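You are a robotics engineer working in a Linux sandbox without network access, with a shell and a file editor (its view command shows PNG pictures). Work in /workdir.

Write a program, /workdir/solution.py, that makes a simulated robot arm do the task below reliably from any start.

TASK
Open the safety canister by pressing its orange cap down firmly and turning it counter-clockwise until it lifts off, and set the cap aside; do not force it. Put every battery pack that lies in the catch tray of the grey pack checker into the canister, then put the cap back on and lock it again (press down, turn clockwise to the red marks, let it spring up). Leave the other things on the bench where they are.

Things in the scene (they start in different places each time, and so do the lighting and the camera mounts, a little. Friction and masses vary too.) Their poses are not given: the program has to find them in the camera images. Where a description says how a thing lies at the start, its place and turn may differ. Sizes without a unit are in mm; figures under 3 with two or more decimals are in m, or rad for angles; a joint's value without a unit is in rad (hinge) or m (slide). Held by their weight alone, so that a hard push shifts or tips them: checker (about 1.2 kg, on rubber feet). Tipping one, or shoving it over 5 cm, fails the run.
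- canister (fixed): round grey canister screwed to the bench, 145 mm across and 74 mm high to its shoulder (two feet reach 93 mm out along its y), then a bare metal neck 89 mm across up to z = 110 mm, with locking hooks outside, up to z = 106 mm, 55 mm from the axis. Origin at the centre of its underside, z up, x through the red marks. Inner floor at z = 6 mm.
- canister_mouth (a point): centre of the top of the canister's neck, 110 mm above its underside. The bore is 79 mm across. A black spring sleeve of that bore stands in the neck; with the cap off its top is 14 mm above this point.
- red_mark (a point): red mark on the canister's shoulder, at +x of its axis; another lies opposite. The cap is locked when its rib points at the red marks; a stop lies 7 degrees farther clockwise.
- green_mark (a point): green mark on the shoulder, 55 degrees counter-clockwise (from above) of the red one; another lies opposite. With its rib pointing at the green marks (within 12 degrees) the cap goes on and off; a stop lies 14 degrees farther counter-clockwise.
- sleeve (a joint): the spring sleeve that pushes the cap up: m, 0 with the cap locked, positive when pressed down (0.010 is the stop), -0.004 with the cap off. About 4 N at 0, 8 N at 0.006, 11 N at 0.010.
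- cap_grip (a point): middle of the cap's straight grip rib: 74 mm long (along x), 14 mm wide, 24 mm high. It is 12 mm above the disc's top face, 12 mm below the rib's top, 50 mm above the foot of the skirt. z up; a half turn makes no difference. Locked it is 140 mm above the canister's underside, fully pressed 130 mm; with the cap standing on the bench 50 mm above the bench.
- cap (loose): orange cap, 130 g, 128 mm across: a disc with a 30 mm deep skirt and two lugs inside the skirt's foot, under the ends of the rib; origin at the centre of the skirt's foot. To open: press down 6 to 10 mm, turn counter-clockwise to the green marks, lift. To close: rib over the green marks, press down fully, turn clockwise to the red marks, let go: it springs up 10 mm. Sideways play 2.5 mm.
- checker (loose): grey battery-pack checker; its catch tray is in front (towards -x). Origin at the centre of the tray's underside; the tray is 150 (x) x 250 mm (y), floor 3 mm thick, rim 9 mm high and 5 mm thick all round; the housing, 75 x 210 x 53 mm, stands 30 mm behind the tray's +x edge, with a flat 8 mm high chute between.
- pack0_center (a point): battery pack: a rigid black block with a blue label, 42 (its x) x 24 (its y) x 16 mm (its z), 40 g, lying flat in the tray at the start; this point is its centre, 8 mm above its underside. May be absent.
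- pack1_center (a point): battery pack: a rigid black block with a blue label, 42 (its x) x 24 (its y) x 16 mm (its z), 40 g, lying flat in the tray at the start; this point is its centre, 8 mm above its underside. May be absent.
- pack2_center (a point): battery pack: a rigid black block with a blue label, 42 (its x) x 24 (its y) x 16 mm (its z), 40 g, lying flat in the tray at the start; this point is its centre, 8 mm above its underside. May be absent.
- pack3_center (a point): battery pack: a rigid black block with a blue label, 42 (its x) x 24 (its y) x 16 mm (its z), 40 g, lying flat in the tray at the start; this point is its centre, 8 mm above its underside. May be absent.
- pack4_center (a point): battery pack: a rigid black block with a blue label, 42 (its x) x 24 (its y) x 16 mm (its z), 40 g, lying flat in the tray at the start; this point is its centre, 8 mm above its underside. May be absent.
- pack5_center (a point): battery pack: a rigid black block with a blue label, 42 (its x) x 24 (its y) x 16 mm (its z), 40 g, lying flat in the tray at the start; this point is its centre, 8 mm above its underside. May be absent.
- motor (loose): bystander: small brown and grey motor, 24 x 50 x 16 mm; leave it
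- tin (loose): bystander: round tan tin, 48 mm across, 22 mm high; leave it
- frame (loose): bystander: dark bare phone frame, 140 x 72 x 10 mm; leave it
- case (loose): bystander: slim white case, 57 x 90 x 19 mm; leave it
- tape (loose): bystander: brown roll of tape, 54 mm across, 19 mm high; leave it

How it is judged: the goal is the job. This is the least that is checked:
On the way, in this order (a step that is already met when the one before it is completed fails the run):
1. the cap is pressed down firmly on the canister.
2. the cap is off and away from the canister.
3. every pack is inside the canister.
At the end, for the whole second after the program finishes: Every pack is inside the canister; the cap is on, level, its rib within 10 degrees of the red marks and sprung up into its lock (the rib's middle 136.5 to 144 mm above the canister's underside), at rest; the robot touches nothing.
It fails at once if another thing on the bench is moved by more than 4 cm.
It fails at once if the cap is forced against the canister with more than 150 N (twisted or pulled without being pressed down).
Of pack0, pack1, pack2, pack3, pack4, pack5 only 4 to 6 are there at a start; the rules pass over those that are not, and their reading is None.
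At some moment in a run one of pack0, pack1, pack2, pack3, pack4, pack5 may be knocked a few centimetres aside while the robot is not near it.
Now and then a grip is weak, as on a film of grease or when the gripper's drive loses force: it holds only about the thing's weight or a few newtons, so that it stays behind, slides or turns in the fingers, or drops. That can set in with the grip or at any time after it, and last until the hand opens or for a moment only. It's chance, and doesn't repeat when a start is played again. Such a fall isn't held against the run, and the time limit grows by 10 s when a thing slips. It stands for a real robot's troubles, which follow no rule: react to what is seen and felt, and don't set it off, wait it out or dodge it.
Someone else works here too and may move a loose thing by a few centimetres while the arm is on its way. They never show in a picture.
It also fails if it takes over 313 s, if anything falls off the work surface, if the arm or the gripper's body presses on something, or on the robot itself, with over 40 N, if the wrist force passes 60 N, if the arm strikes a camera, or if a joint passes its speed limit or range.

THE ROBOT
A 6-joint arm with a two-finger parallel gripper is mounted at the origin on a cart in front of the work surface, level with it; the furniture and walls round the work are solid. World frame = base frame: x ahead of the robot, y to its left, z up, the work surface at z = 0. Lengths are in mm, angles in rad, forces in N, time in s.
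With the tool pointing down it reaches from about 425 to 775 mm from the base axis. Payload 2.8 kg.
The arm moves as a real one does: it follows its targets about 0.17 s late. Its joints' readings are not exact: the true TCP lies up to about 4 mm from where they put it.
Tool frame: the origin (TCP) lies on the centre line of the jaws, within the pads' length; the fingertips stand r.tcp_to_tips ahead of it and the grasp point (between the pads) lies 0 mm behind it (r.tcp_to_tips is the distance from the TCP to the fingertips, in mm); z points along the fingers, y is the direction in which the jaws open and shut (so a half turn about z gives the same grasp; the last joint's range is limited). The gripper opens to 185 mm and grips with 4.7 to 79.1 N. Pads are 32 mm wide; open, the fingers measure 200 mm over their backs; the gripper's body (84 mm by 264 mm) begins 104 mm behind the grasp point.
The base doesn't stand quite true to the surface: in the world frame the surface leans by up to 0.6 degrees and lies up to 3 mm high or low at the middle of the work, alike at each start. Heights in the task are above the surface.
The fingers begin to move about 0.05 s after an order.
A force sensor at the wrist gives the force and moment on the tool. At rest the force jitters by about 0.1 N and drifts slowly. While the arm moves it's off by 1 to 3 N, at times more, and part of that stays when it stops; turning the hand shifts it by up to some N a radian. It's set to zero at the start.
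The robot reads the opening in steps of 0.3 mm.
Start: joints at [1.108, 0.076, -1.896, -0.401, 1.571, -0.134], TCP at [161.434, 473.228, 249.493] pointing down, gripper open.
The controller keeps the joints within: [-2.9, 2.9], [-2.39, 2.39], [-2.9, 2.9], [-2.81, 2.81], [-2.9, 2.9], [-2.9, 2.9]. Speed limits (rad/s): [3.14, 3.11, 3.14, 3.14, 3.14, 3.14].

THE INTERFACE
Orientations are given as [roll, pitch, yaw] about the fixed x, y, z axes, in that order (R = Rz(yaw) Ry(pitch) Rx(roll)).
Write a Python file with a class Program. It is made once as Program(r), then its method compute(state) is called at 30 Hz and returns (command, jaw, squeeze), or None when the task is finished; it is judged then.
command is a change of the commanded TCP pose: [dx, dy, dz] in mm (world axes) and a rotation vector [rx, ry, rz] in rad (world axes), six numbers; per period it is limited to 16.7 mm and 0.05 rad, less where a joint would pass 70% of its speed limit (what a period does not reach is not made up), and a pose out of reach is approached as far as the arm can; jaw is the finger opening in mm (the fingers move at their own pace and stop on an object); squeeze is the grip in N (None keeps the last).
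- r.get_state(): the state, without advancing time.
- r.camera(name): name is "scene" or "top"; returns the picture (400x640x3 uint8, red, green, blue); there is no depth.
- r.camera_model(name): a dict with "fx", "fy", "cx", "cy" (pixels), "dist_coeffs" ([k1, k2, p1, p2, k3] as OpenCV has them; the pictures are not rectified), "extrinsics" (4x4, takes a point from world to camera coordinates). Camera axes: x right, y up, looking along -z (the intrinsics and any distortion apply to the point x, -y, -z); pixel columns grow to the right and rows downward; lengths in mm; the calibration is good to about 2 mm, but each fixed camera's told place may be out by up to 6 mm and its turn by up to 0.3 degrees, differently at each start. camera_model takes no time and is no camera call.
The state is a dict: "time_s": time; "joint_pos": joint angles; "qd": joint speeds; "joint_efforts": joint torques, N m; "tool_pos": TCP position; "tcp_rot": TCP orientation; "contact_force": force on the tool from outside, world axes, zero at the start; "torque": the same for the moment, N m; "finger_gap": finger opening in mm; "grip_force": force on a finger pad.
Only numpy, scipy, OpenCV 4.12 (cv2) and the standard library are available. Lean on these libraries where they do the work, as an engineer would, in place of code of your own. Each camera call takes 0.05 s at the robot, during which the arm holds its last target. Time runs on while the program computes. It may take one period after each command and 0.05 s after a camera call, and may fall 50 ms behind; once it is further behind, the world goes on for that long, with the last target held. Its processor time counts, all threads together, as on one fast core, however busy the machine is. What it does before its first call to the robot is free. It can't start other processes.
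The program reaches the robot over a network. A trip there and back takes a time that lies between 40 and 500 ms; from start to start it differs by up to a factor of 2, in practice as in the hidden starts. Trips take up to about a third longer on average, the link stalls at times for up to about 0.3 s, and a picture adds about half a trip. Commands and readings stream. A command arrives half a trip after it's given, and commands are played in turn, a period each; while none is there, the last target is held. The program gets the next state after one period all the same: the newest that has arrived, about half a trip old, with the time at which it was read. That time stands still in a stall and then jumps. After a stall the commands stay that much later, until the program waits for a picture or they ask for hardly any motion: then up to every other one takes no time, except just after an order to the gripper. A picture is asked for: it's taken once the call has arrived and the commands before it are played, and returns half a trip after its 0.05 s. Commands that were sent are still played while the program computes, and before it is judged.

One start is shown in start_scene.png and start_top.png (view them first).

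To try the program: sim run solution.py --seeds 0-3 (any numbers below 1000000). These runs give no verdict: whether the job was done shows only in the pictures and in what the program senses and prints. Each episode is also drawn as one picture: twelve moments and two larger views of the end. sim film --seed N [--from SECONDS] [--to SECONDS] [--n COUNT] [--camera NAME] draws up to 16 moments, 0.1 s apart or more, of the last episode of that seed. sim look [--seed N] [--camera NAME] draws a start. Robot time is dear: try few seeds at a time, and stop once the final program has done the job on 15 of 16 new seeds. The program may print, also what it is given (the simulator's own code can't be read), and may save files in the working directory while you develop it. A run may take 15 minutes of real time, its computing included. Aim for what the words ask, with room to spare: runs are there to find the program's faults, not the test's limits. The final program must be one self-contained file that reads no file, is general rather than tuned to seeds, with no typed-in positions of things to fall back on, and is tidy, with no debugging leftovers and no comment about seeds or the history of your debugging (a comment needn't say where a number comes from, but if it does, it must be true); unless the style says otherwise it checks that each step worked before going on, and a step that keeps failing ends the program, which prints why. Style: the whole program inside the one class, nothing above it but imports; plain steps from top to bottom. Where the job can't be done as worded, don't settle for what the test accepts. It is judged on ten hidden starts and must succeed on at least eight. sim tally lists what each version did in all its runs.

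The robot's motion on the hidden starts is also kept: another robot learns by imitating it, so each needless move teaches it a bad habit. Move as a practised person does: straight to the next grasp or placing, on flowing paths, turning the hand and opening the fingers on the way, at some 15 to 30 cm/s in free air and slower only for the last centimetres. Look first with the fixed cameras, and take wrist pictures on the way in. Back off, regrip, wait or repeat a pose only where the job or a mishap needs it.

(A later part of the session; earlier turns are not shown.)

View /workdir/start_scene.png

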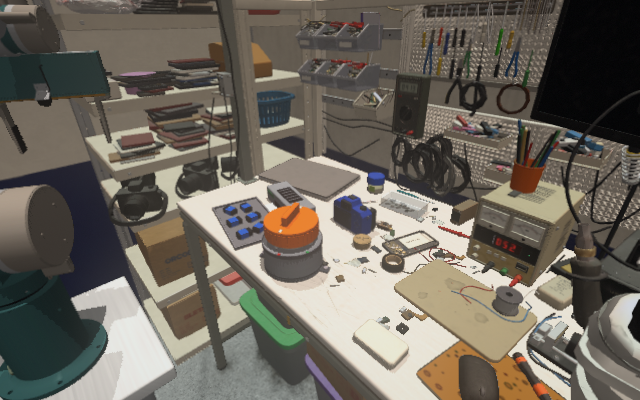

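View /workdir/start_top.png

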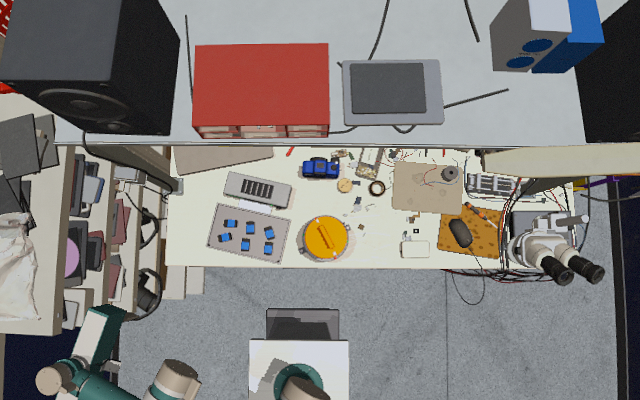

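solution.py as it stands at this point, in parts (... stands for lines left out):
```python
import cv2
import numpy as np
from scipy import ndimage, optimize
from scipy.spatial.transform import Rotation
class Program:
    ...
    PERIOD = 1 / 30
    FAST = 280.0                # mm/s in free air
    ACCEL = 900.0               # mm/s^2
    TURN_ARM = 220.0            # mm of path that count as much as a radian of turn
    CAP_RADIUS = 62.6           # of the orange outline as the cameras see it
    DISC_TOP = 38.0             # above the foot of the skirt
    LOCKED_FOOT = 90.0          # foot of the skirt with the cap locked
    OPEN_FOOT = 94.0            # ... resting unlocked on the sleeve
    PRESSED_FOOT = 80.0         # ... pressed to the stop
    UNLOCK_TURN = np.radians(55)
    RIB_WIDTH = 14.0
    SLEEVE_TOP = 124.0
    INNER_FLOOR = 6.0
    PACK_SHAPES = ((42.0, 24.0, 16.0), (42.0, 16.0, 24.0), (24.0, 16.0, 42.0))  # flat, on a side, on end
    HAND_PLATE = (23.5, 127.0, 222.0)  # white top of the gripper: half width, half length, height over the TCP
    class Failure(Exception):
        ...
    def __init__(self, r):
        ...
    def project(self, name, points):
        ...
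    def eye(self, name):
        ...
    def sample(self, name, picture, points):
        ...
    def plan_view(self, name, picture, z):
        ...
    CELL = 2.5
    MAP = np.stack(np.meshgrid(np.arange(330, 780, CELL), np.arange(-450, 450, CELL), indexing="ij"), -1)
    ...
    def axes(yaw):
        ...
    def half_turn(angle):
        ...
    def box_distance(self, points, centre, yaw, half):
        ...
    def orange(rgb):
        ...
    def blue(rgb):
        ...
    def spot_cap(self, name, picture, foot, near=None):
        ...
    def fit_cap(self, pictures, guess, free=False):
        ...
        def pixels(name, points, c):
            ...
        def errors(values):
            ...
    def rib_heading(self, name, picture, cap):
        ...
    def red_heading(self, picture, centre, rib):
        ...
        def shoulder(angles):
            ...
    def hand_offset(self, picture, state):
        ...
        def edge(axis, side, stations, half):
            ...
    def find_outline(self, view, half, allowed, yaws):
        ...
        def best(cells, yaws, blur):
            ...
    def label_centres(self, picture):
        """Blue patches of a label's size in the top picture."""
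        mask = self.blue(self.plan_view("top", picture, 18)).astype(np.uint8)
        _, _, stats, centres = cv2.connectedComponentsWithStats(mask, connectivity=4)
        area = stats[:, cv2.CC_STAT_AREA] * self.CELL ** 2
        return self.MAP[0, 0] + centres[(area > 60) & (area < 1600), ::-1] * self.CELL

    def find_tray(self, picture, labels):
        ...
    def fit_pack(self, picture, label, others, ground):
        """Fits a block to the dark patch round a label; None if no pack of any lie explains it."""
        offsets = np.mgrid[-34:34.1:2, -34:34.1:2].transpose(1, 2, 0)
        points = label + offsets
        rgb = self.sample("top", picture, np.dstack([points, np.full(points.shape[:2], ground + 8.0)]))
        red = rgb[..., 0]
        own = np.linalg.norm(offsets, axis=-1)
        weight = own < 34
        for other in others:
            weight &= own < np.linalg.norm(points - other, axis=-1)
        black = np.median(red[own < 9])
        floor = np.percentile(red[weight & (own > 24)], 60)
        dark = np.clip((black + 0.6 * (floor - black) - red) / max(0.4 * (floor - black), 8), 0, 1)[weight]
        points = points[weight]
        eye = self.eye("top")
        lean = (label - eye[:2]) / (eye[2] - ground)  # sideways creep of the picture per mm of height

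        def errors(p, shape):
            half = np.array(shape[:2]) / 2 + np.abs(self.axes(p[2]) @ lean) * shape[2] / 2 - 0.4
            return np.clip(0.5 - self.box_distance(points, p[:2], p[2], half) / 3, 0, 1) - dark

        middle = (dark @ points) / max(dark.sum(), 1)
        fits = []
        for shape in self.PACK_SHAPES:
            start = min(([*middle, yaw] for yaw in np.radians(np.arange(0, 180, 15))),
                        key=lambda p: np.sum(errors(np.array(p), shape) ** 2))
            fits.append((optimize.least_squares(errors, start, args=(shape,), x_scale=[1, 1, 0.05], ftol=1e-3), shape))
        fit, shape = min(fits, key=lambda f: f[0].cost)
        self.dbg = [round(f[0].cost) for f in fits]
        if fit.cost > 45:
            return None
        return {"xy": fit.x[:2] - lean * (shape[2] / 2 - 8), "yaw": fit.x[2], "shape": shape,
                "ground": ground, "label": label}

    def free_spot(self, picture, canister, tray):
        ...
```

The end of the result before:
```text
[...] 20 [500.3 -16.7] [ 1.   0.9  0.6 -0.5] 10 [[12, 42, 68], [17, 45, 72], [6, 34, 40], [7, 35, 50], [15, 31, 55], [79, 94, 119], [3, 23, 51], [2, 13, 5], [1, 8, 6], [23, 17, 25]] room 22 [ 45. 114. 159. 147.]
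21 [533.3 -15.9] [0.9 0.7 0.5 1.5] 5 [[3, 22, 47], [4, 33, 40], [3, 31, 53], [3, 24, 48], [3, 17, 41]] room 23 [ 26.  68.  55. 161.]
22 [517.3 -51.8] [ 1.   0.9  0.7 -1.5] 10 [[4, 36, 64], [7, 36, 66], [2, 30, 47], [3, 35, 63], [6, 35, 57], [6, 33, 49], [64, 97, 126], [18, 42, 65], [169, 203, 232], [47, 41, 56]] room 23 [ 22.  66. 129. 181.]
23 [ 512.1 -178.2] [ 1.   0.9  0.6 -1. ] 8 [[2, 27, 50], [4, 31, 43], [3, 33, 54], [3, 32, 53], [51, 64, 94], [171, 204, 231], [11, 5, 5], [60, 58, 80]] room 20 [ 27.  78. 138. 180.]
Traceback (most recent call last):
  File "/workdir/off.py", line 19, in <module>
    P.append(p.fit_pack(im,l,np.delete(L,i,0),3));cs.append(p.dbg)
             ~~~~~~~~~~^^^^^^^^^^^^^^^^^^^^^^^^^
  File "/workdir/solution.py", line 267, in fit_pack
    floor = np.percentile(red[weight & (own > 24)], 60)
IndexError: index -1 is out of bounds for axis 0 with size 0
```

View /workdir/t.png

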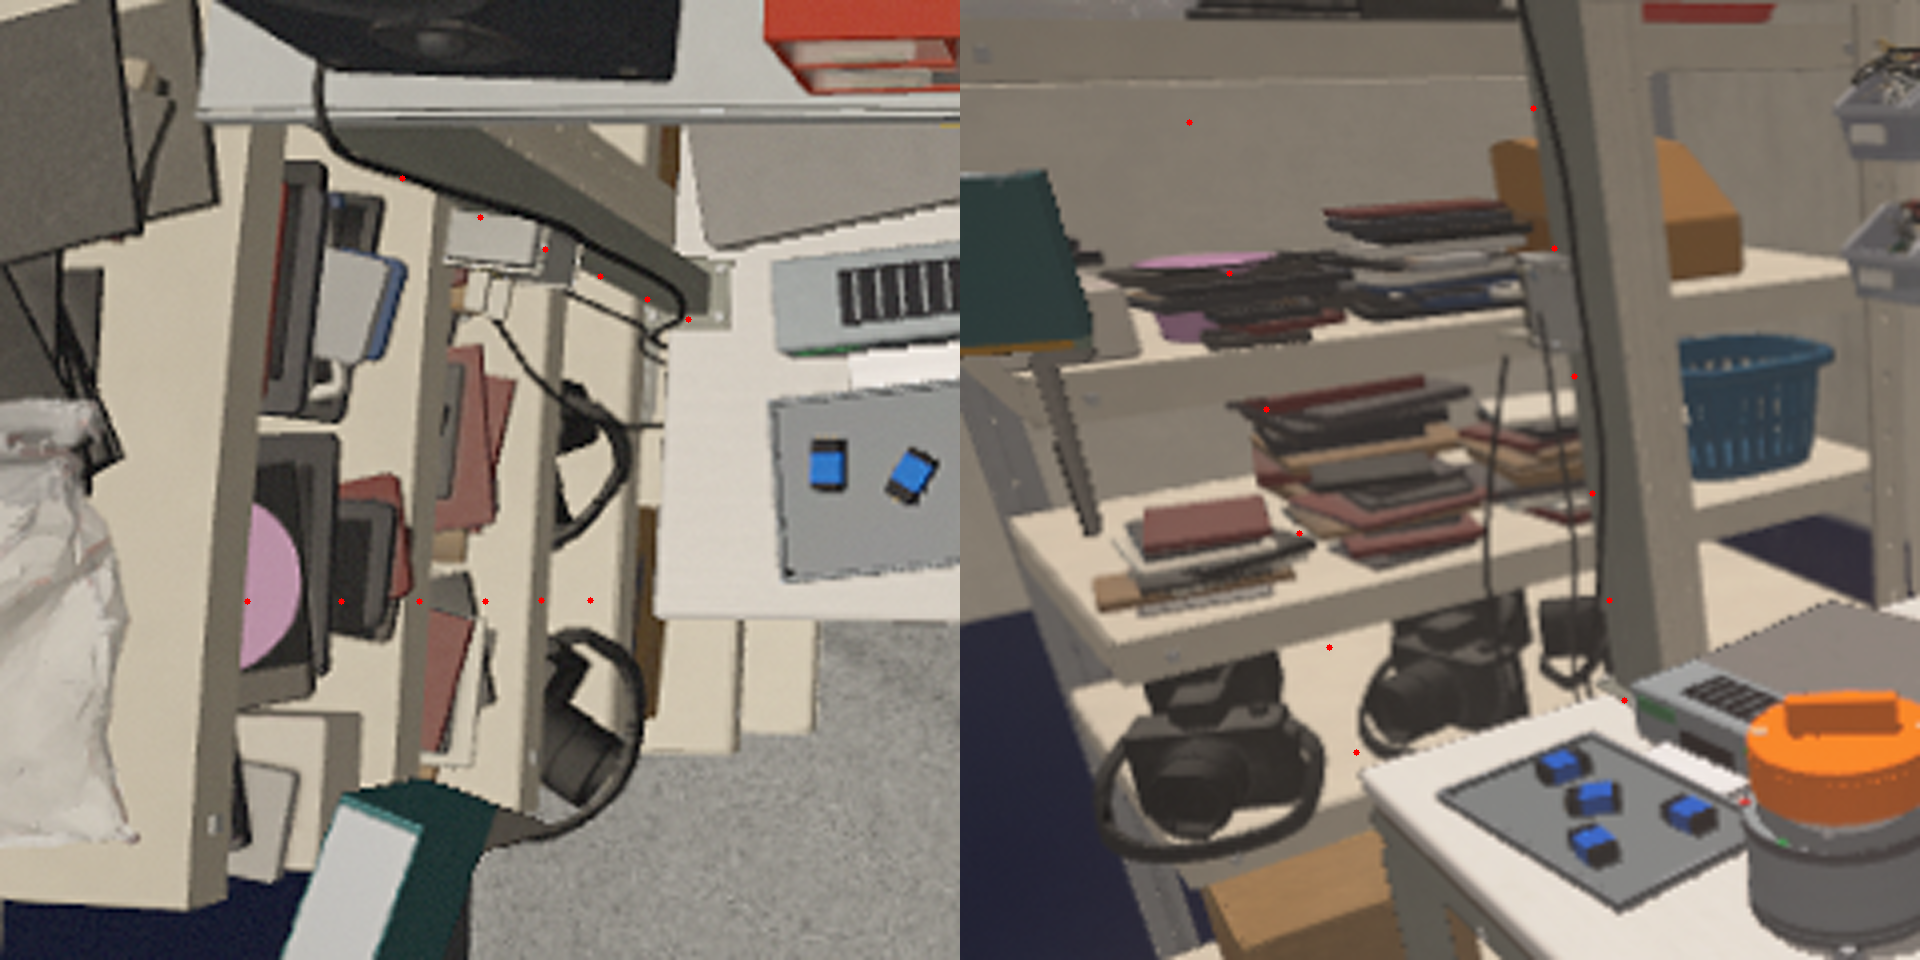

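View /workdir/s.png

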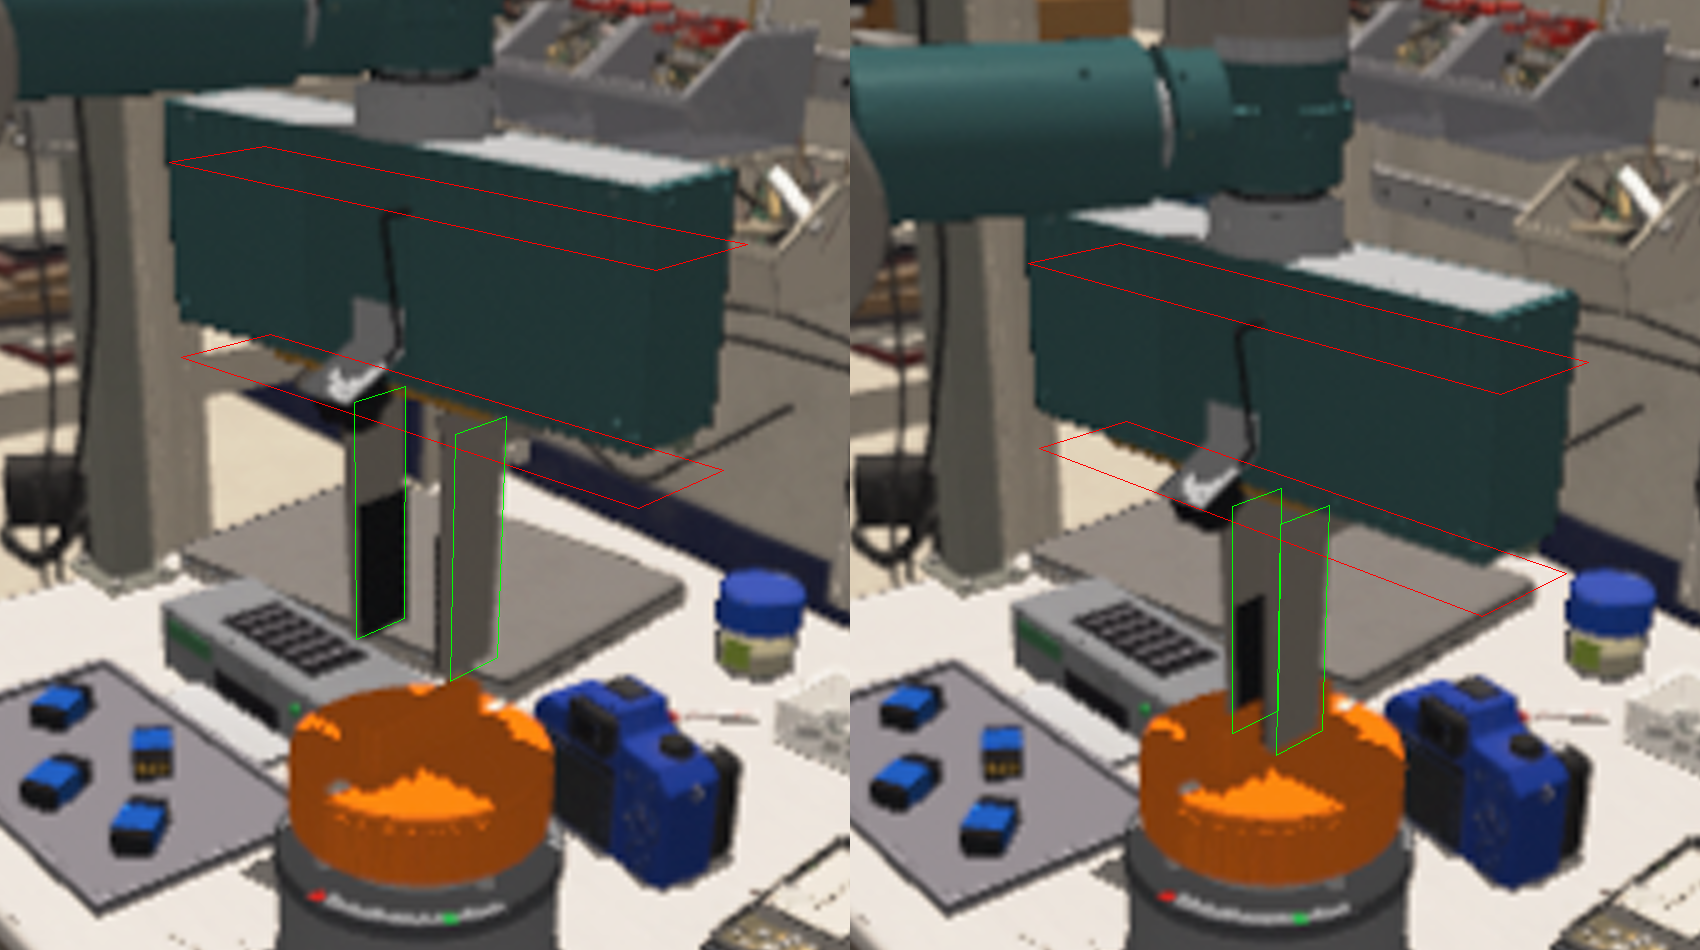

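```bash
cd /workdir; python3 - <<'E'
s=open('solution.py').read()
s=s.replace('''        mask = self.blue(self.plan_view("top", picture, 18)).astype(np.uint8)
''','''        view = self.plan_view("top", picture, 18)
        bluish = view[..., 2] - view[..., 0] > 0.3 * view[..., 2] + 5
        _, parts, stats, _ = cv2.connectedComponentsWithStats(bluish.astype(np.uint8))
        bulky = bluish & (stats[parts, cv2.CC_STAT_AREA] * self.CELL ** 2 > 2500)
        mask = (self.blue(view) & ~ndimage.binary_dilation(bulky, iterations=8)).astype(np.uint8)
''')
s=s.replace("floor = np.percentile(red[weight & (own > 24)], 60)","floor = np.percentile(red[own > 24], 70)")
open('solution.py','w').write(s)
E
OMP_NUM_THREADS=1 python3 off.py | cut -c1-190
```

View /workdir/t.png

View /workdir/s.png

```text
0 [580.4   6.6] [ 0.9  0.7  0.6 -1. ] 4 [[4, 29, 56], [6, 34, 58], [5, 31, 53], [3, 24, 49]] room 22 [ 51. 117.  83. 246.]
1 [ 498.6 -161.2] [0.9 1.  0.7 0.5] 4 [[7, 29, 39], [3, 31, 60], [2, 23, 52], [3, 26, 46]] room 22 [ 43. 112.  85. 278.]
2 [ 471.  -105.5] [1.  1.  0.6 1. ] 5 [[35, 65, 89], [22, 57, 83], [9, 35, 66], [29, 61, 84], [25, 59, 82]] room 22 [ 41. 117.  99. 259.]
3 [535.4 -94.4] [1.  0.9 0.6 0.5] 4 [[5, 31, 55], [2, 36, 64], [4, 30, 48], [2, 32, 54]] room 19 [ 39. 106.  76. 281.]
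4 [ 502.3 -190.1] [1.  0.9 0.8 1. ] 4 [[3, 30, 54], [3, 29, 51], [4, 23, 41], [4, 28, 51]] room 22 [ 49. 122.  75. 236.]
5 [ 546.5 -134.1] [1.  0.9 0.7 1.5] 6 [[4, 24, 41], [3, 27, 48], [3, 29, 54], [4, 24, 42], [5, 29, 49], [3, 27, 46]] room 14 [ 29. 121. 115. 265.]
6 [548.  -97.2] [1.  0.9 0.5 0.5] 6 [[4, 31, 60], [2, 23, 53], [4, 16, 41], [5, 36, 49], [2, 26, 54], [4, 18, 35]] room 24 [ 45. 110. 108. 274.]
7 [469.7 -53.7] [0.9 0.9 0.7 0.5] 6 [[4, 33, 60], [4, 30, 54], [2, 22, 49], [2, 26, 57], [4, 22, 42], [6, 34, 51]] room 22 [ 44. 124. 125. 291.]
8 [ 519.6 -158.1] [1.  1.  0.6 0.5] 6 [[6, 35, 59], [3, 26, 48], [4, 29, 57], [3, 32, 61], [3, 30, 57], [2, 23, 45]] room 23 [ 37. 124. 123. 314.]
9 [ 506.6 -217.7] [0.9 1.  0.7 0.5] 6 [[3, 30, 59], [3, 31, 54], [2, 29, 47], [3, 22, 45], [3, 28, 51], [3, 31, 55]] room 21 [ 40. 108.  99. 272.]
10 [549.9 -67.5] [ 1.   0.9  0.5 -1. ] 4 [[3, 29, 54], [3, 24, 43], [5, 27, 43], [4, 15, 42]] room 17 [ 37. 110.  72. 284.]
11 [450.5 -91.5] [1.  0.9 0.6 1.5] 5 [[4, 30, 57], [5, 34, 55], [5, 29, 44], [4, 31, 54], [4, 31, 53]] room 24 [ 35. 124.  85. 233.]
12 [465.5 -50.4] [0.9 0.9 0.7 1. ] 5 [[4, 23, 41], [3, 32, 60], [3, 23, 46], [3, 32, 50], [3, 26, 57]] room 22 [ 29.  96.  59. 258.]
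13 [488.3 -69.4] [1.  0.9 0.5 1.5] 5 [[3, 22, 42], [2, 28, 52], [2, 28, 55], [3, 24, 48], [3, 26, 49]] room 22 [ 42. 114.  91. 284.]
14 [547.  -42.8] [ 1.   0.9  0.6 -1.5] 6 [[3, 19, 44], [4, 25, 47], [3, 25, 51], [5, 18, 38], [4, 23, 43], [2, 26, 50]] room 22 [ 35. 107.  97. 261.]
15 [500.3 -78.9] [ 1.   0.9  0.5 -0.5] 6 [[3, 33, 61], [4, 27, 51], [5, 33, 62], [6, 36, 64], [4, 32, 60], [4, 26, 47]] room 22 [ 37. 110.  99. 251.]
16 [473.3 -65. ] [1.  0.9 0.4 0.5] 4 [[3, 23, 46], [5, 15, 35], [3, 31, 51], [2, 29, 47]] room 24 [ 38. 110.  73. 284.]
17 [550.7 -69.1] [ 1.   0.9  0.7 -1.5] 6 [[2, 24, 54], [4, 25, 43], [7, 17, 35], [3, 25, 45], [4, 26, 43], [5, 26, 33]] room 23 [ 36. 111. 103. 276.]
18 [529.7 -34.5] [1.  0.9 0.7 1. ] 4 [[5, 30, 51], [5, 32, 60], [3, 25, 54], [3, 33, 54]] room 22 [ 36. 109.  73. 258.]
19 [496.5 -77. ] [1.  0.9 0.5 0.5] 4 [[3, 22, 46], [2, 24, 52], [3, 18, 46], [2, 23, 50]] room 19 [ 44. 106.  80. 264.]
20 [500.3 -16.7] [ 1.   0.9  0.6 -0.5] 4 [[13, 43, 69], [18, 46, 72], [6, 34, 40], [7, 35, 51]] room 22 [ 40. 118.  94. 241.]
21 [533.3 -15.9] [0.9 0.7 0.5 1.5] 5 [[3, 22, 47], [3, 33, 40], [3, 31, 53], [3, 24, 48], [3, 17, 41]] room 23 [ 42. 112.  92. 258.]
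22 [517.3 -51.8] [ 1.   0.9  0.7 -1.5] 6 [[4, 36, 64], [7, 37, 66], [2, 30, 47], [3, 35, 63], [6, 35, 57], [6, 33, 49]] room 23 [ 37. 106.  91. 209.]
23 [ 512.1 -178.2] [ 1.   0.9  0.6 -1. ] 4 [[2, 27, 50], [4, 31, 43], [3, 33, 54], [3, 32, 53]] room 10 [ 34.  98.  64. 182.]
24 [ 521.  -142.4] [0.9 0.8 0.5 1. ] 5 [[3, 29, 53], [3, 33, 61], [3, 27, 51], [3, 25, 53], [3, 35, 55]] room 22 [ 32.  88.  79. 220.]
25 [484.6 -87.5] [ 0.9  0.9  0.5 -1. ] 4 [[9, 40, 70], [6, 36, 66], [24, 56, 72], [7, 37, 62]] room 17 [ 34.  91.  72. 193.]
26 [ 486.3 -144.9] [1.  0.9 0.5 1. ] 4 [[5, 31, 50], [7, 38, 68], [4, 26, 51], [3, 27, 56]] room 22 [ 32.  88.  63. 232.]
27 [522.5 -50.2] [1.  0.9 0.7 1. ] 6 [[4, 15, 43], [3, 27, 48], [3, 32, 56], [4, 23, 38], [3, 26, 49], [3, 27, 49]] room 22 [ 33.  89.  87. 202.]
28 [451.5 -88.6] [1.  0.9 0.7 0.5] 4 [[5, 26, 37], [4, 26, 46], [6, 22, 40], [4, 25, 47]] room 22 [ 44.  93.  64. 216.]
29 [516.6 -18.7] [ 1.   1.   0.7 -1.5] 5 [[4, 14, 45], [2, 22, 46], [3, 32, 52], [5, 15, 39], [5, 33, 45]] room 22 [ 31.  88.  77. 191.]
30 [ 508.8 -212. ] [ 0.8  1.   0.6 -1.5] 5 [[5, 33, 63], [6, 37, 68], [5, 34, 60], [7, 37, 57], [10, 35, 46]] room 22 [ 34.  86.  71. 193.]
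31 [ 571.7 -116.6] [1.  0.9 0.5 0. ] 4 [[5, 32, 62], [5, 38, 51], [5, 37, 57], [5, 34, 42]] room 22 [ 32.  88.  57. 200.]
32 [460.8 -74.1] [ 0.9  0.9  0.7 -1. ] 5 [[3, 25, 48], [3, 24, 46], [5, 14, 40], [5, 22, 38], [3, 25, 45]] room 24 [ 34.  88.  75. 210.]
33 [ 464.1 -105.2] [ 0.9  0.9  0.7 -1.5] 5 [[3, 28, 45], [4, 24, 44], [3, 26, 41], [4, 30, 49], [4, 24, 46]] room 23 [ 32.  90.  79. 204.]
34 [ 492.6 -178. ] [0.9 1.  0.5 0. ] 5 [[4, 31, 61], [4, 29, 54], [5, 35, 65], [6, 33, 65], [4, 30, 52]] room 22 [ 34.  92.  76. 230.]
35 [447.3 -66.6] [ 1.   0.9  0.5 -1. ] 5 [[3, 27, 49], [5, 36, 67], [6, 37, 64], [3, 29, 53], [4, 34, 63]] room 23 [ 33.  91.  74. 215.]
36 [506.6 -74.1] [ 1.   0.9  0.6 -1. ] 4 [[3, 29, 53], [3, 28, 41], [3, 25, 49], [4, 27, 47]] room 22 [ 34.  87.  59. 214.]
37 [ 500.6 -204.6] [0.9 1.  0.7 1.5] 4 [[3, 29, 50], [4, 34, 61], [6, 35, 58], [3, 28, 44]] room 22 [ 31.  86.  60. 207.]
38 [557.6 -26.4] [1.  0.9 0.7 1. ] 5 [[3, 27, 50], [3, 26, 51], [5, 24, 36], [3, 22, 43], [4, 30, 47]] room 22 [ 33.  86.  78. 199.]
39 [483.9 -80.2] [0.9 0.9 0.6 0.5] 6 [[5, 28, 51], [7, 34, 53], [3, 32, 58], [3, 22, 45], [7, 35, 52], [9, 38, 54]] room 22 [ 31.  89.  81. 208.]
[419.3  60.6 -89.  -47.8 -94.  152.6 -10. ] [551.3 348.   89.9  39.1  90.1 499.9  17. ]
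```

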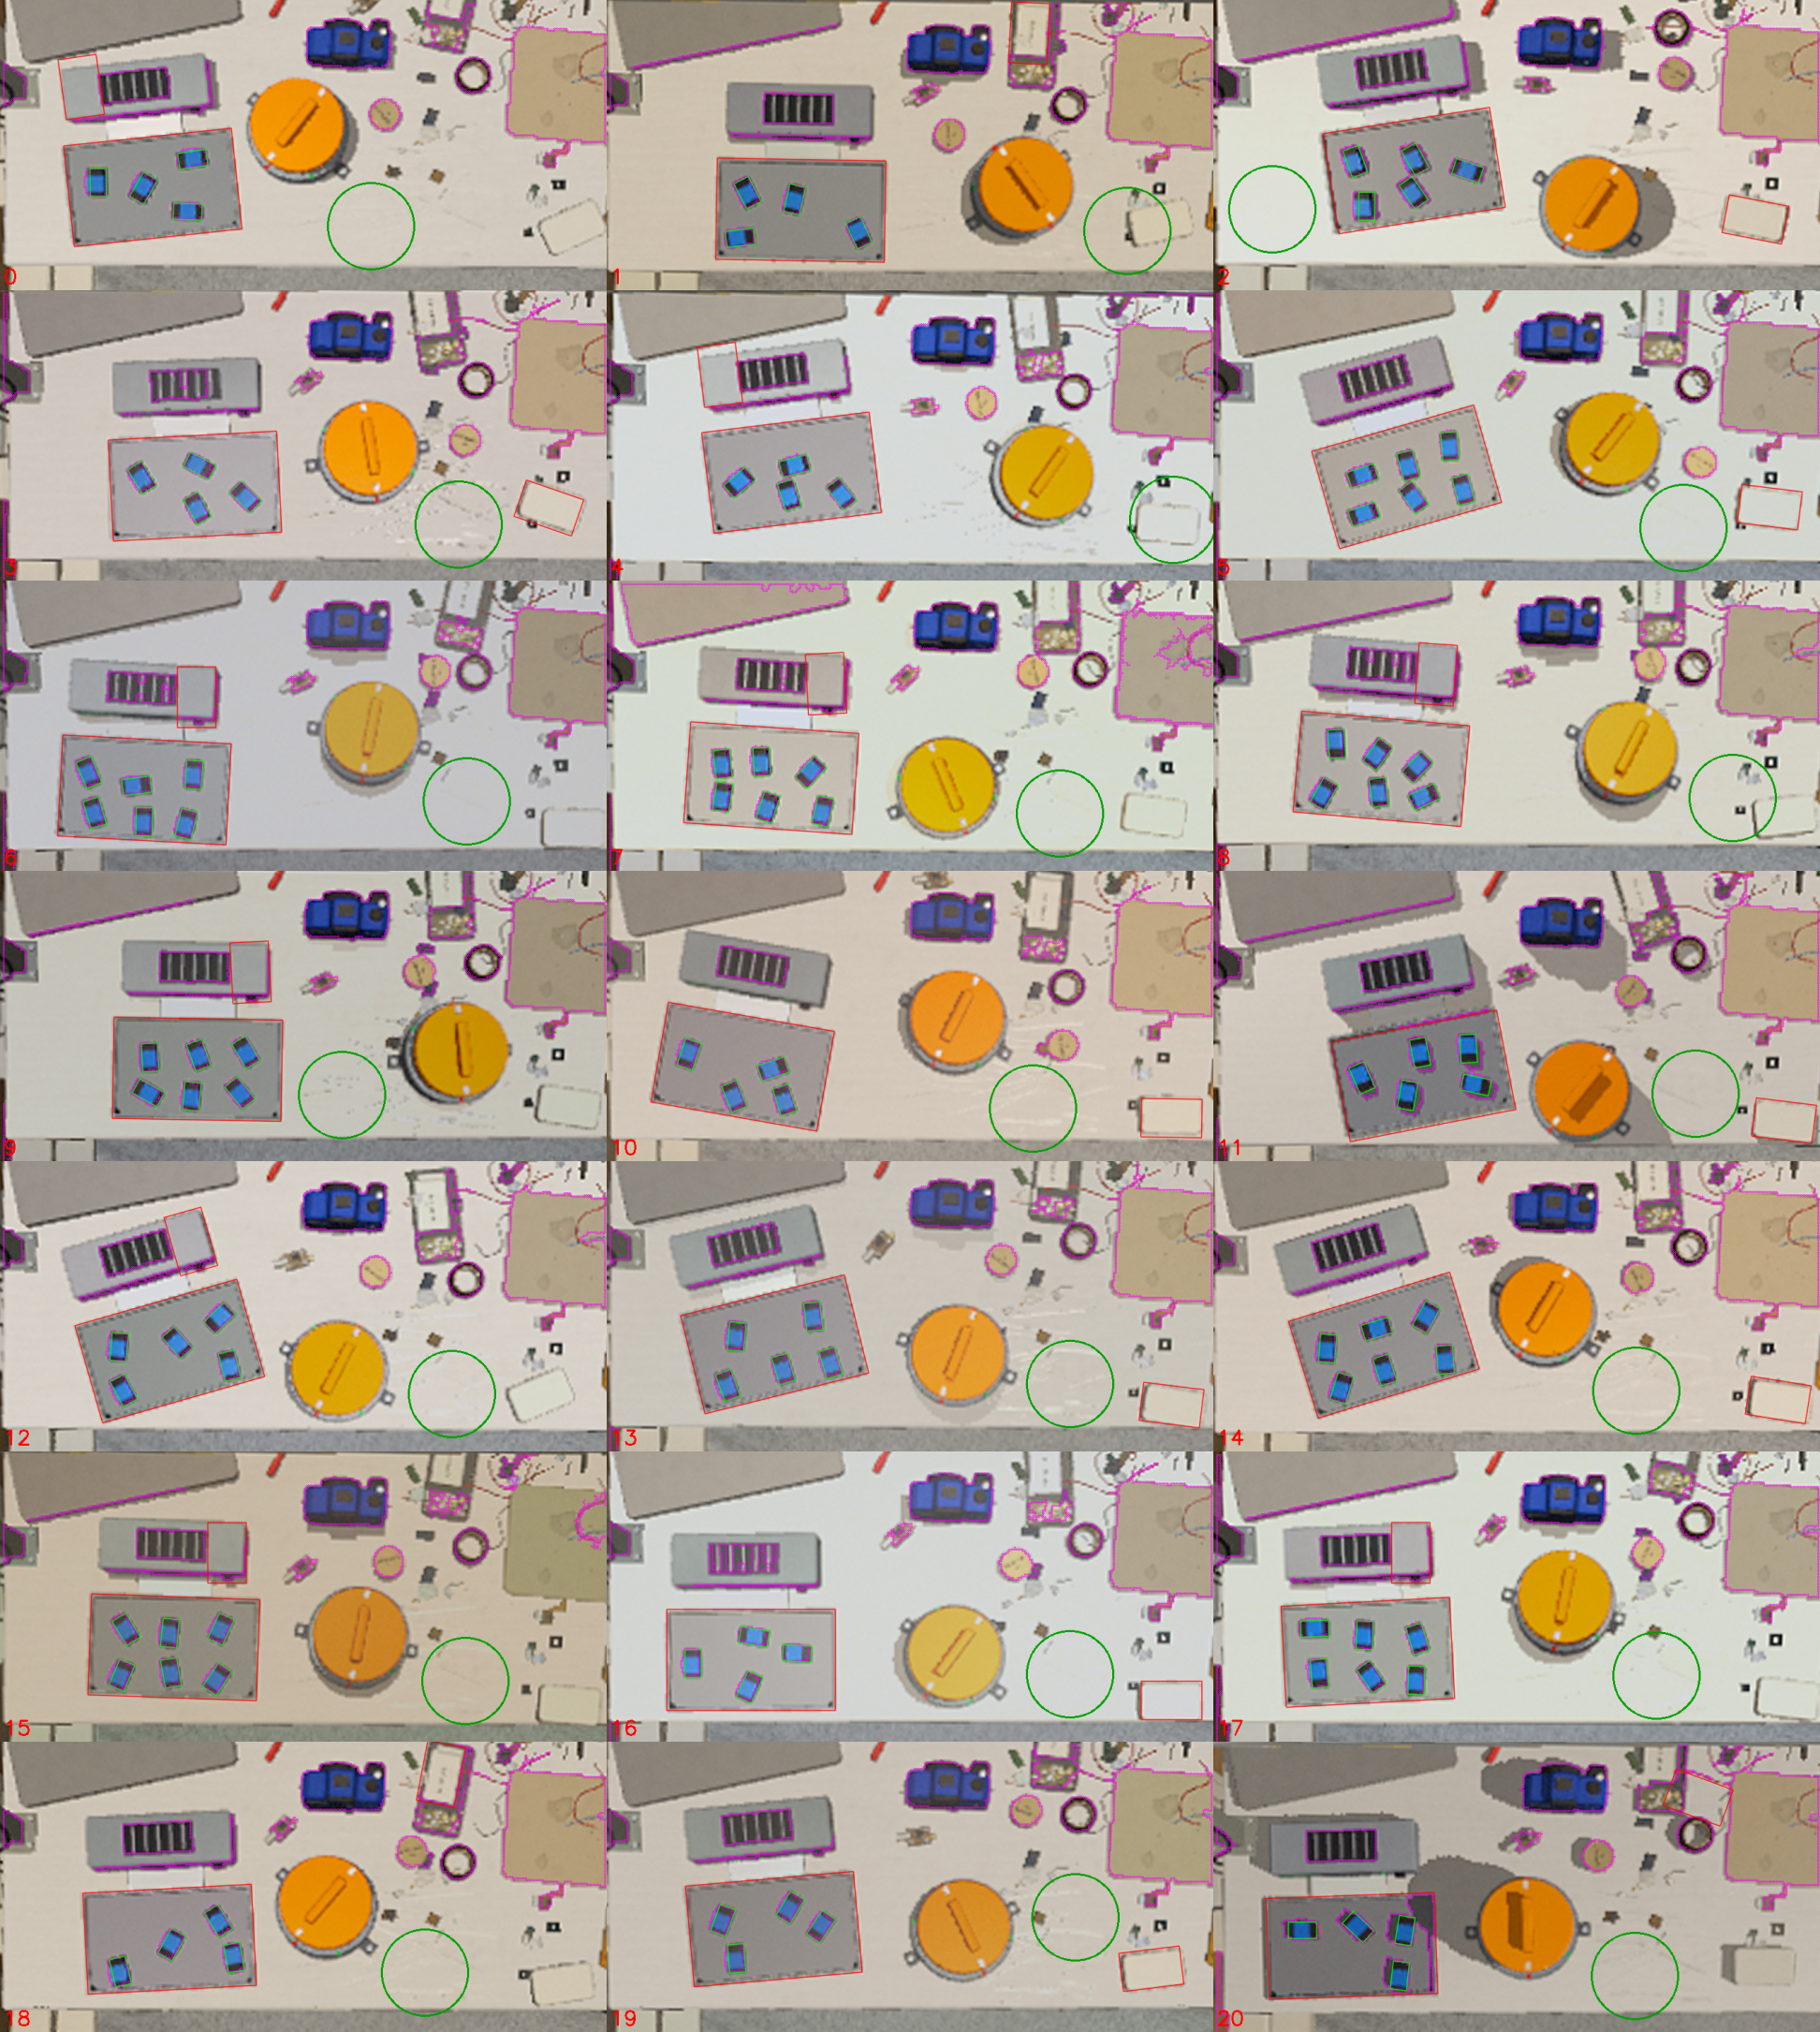

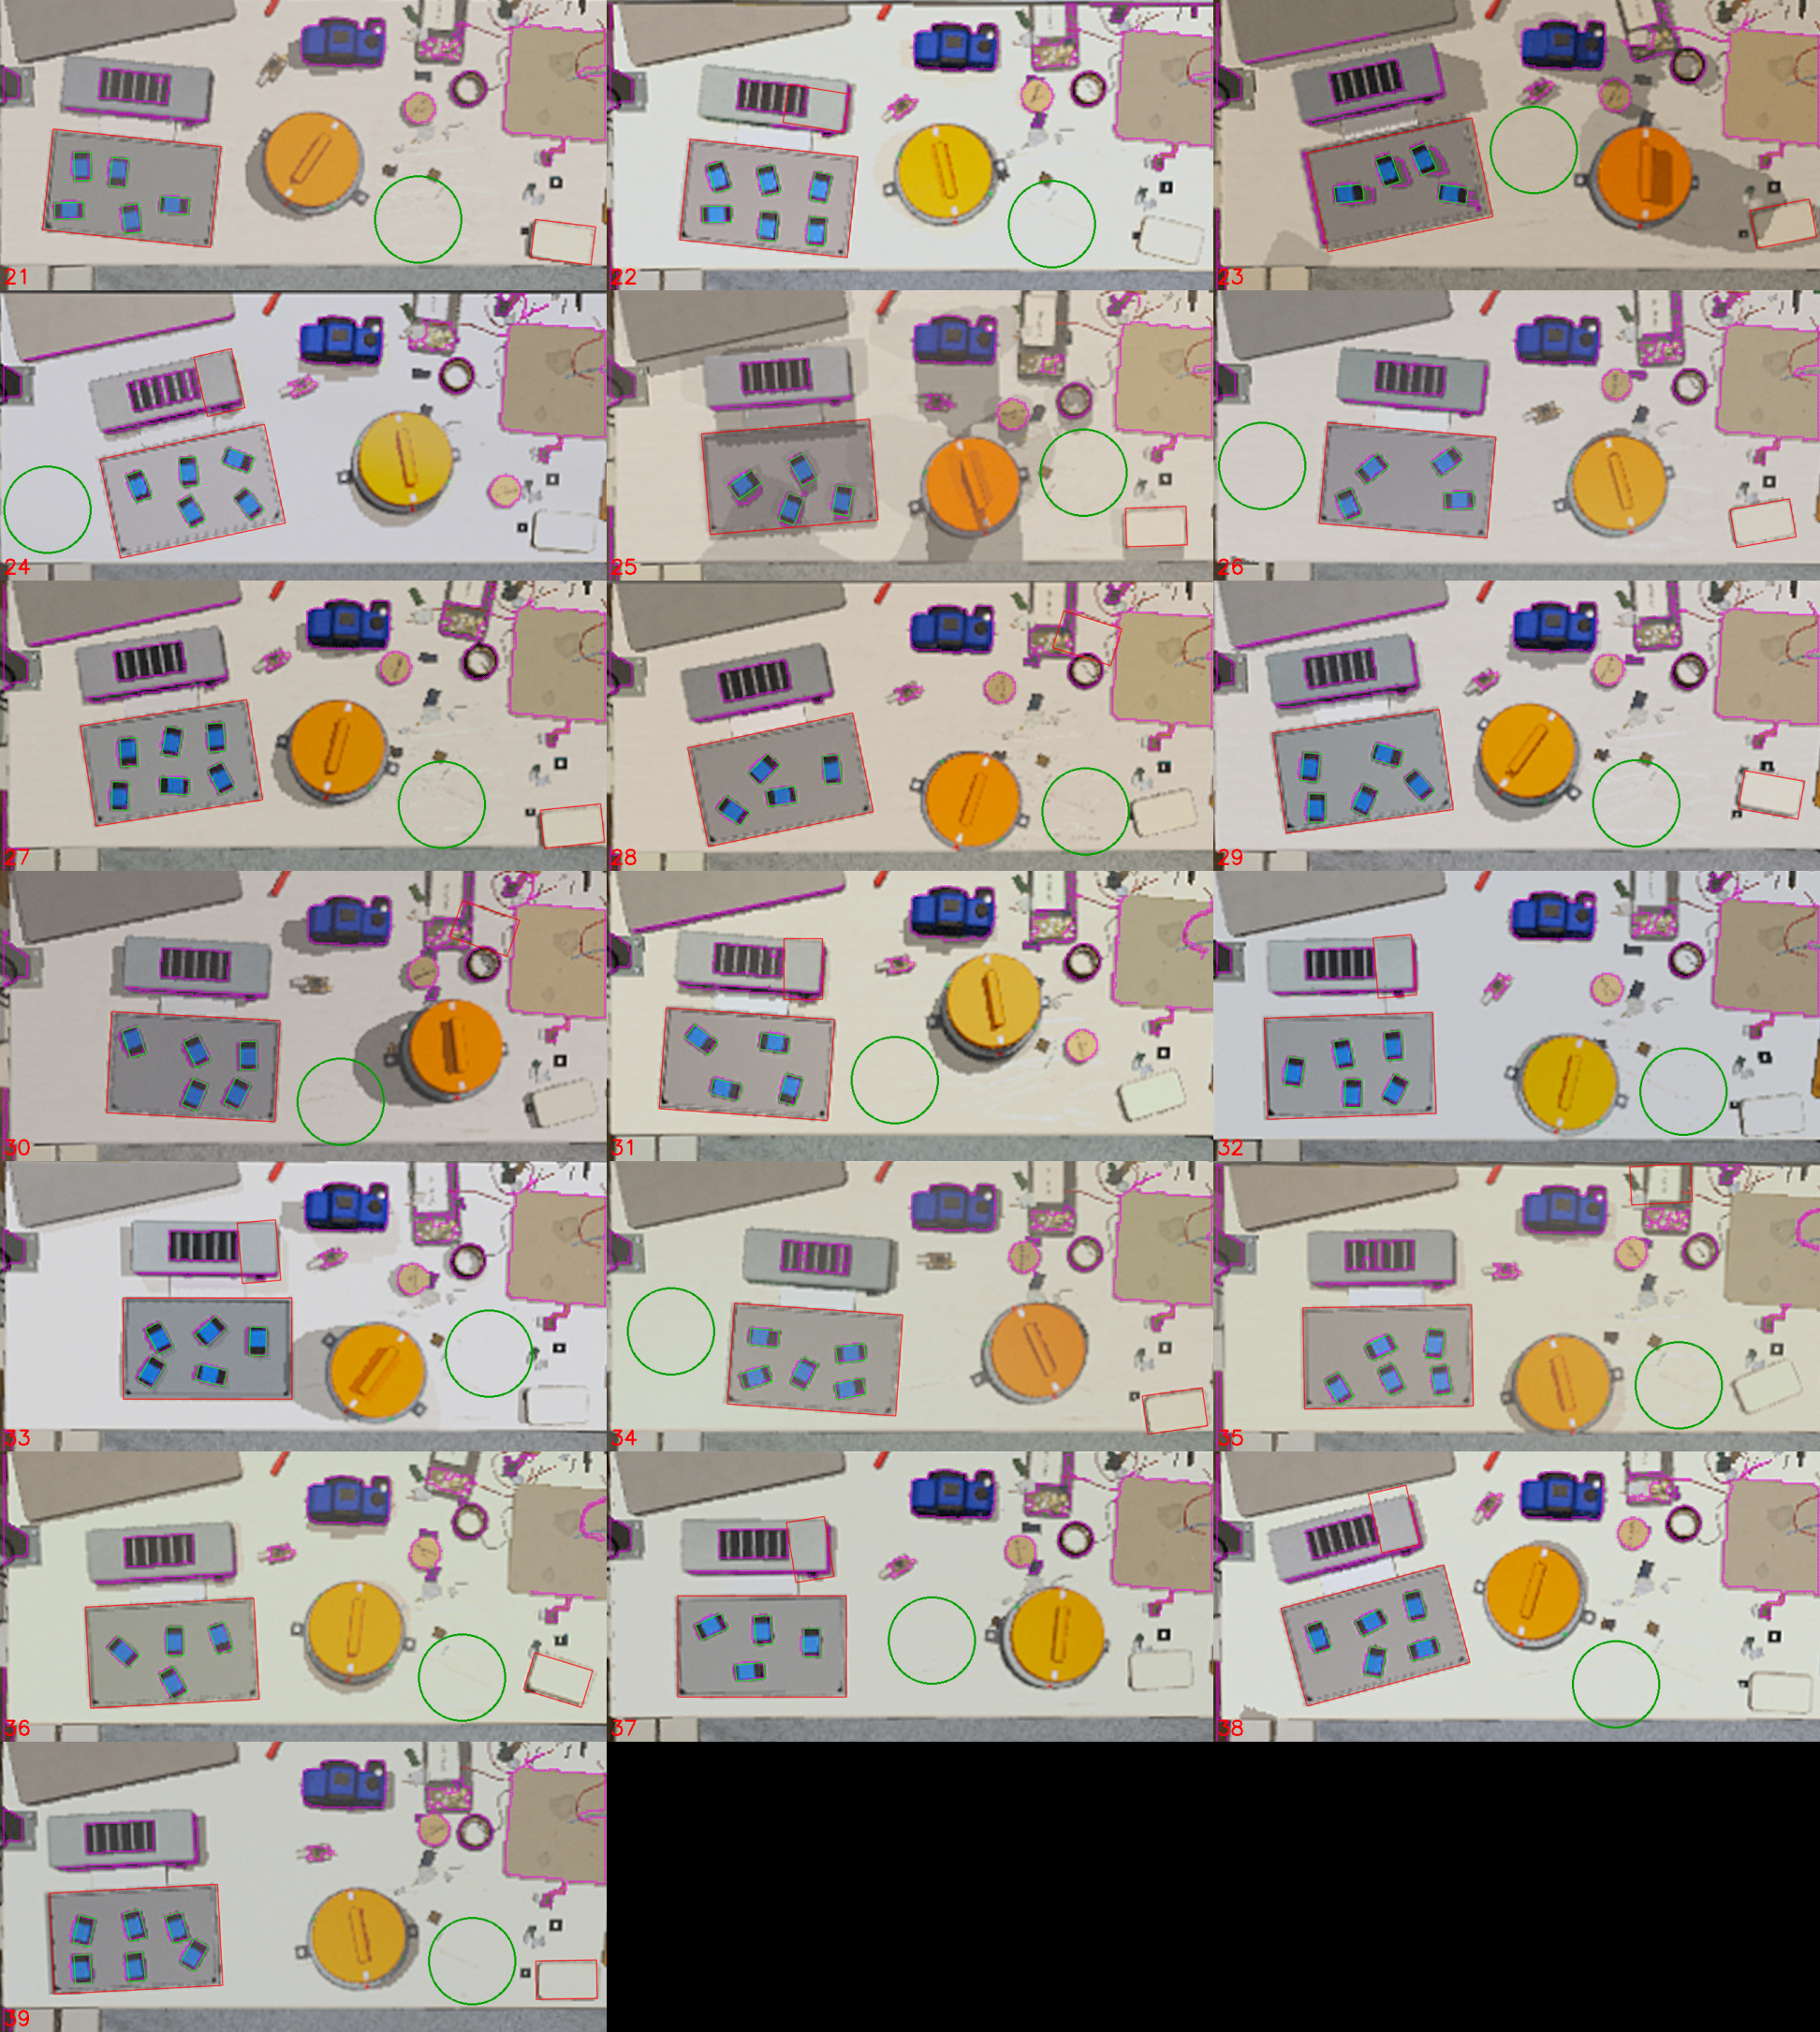

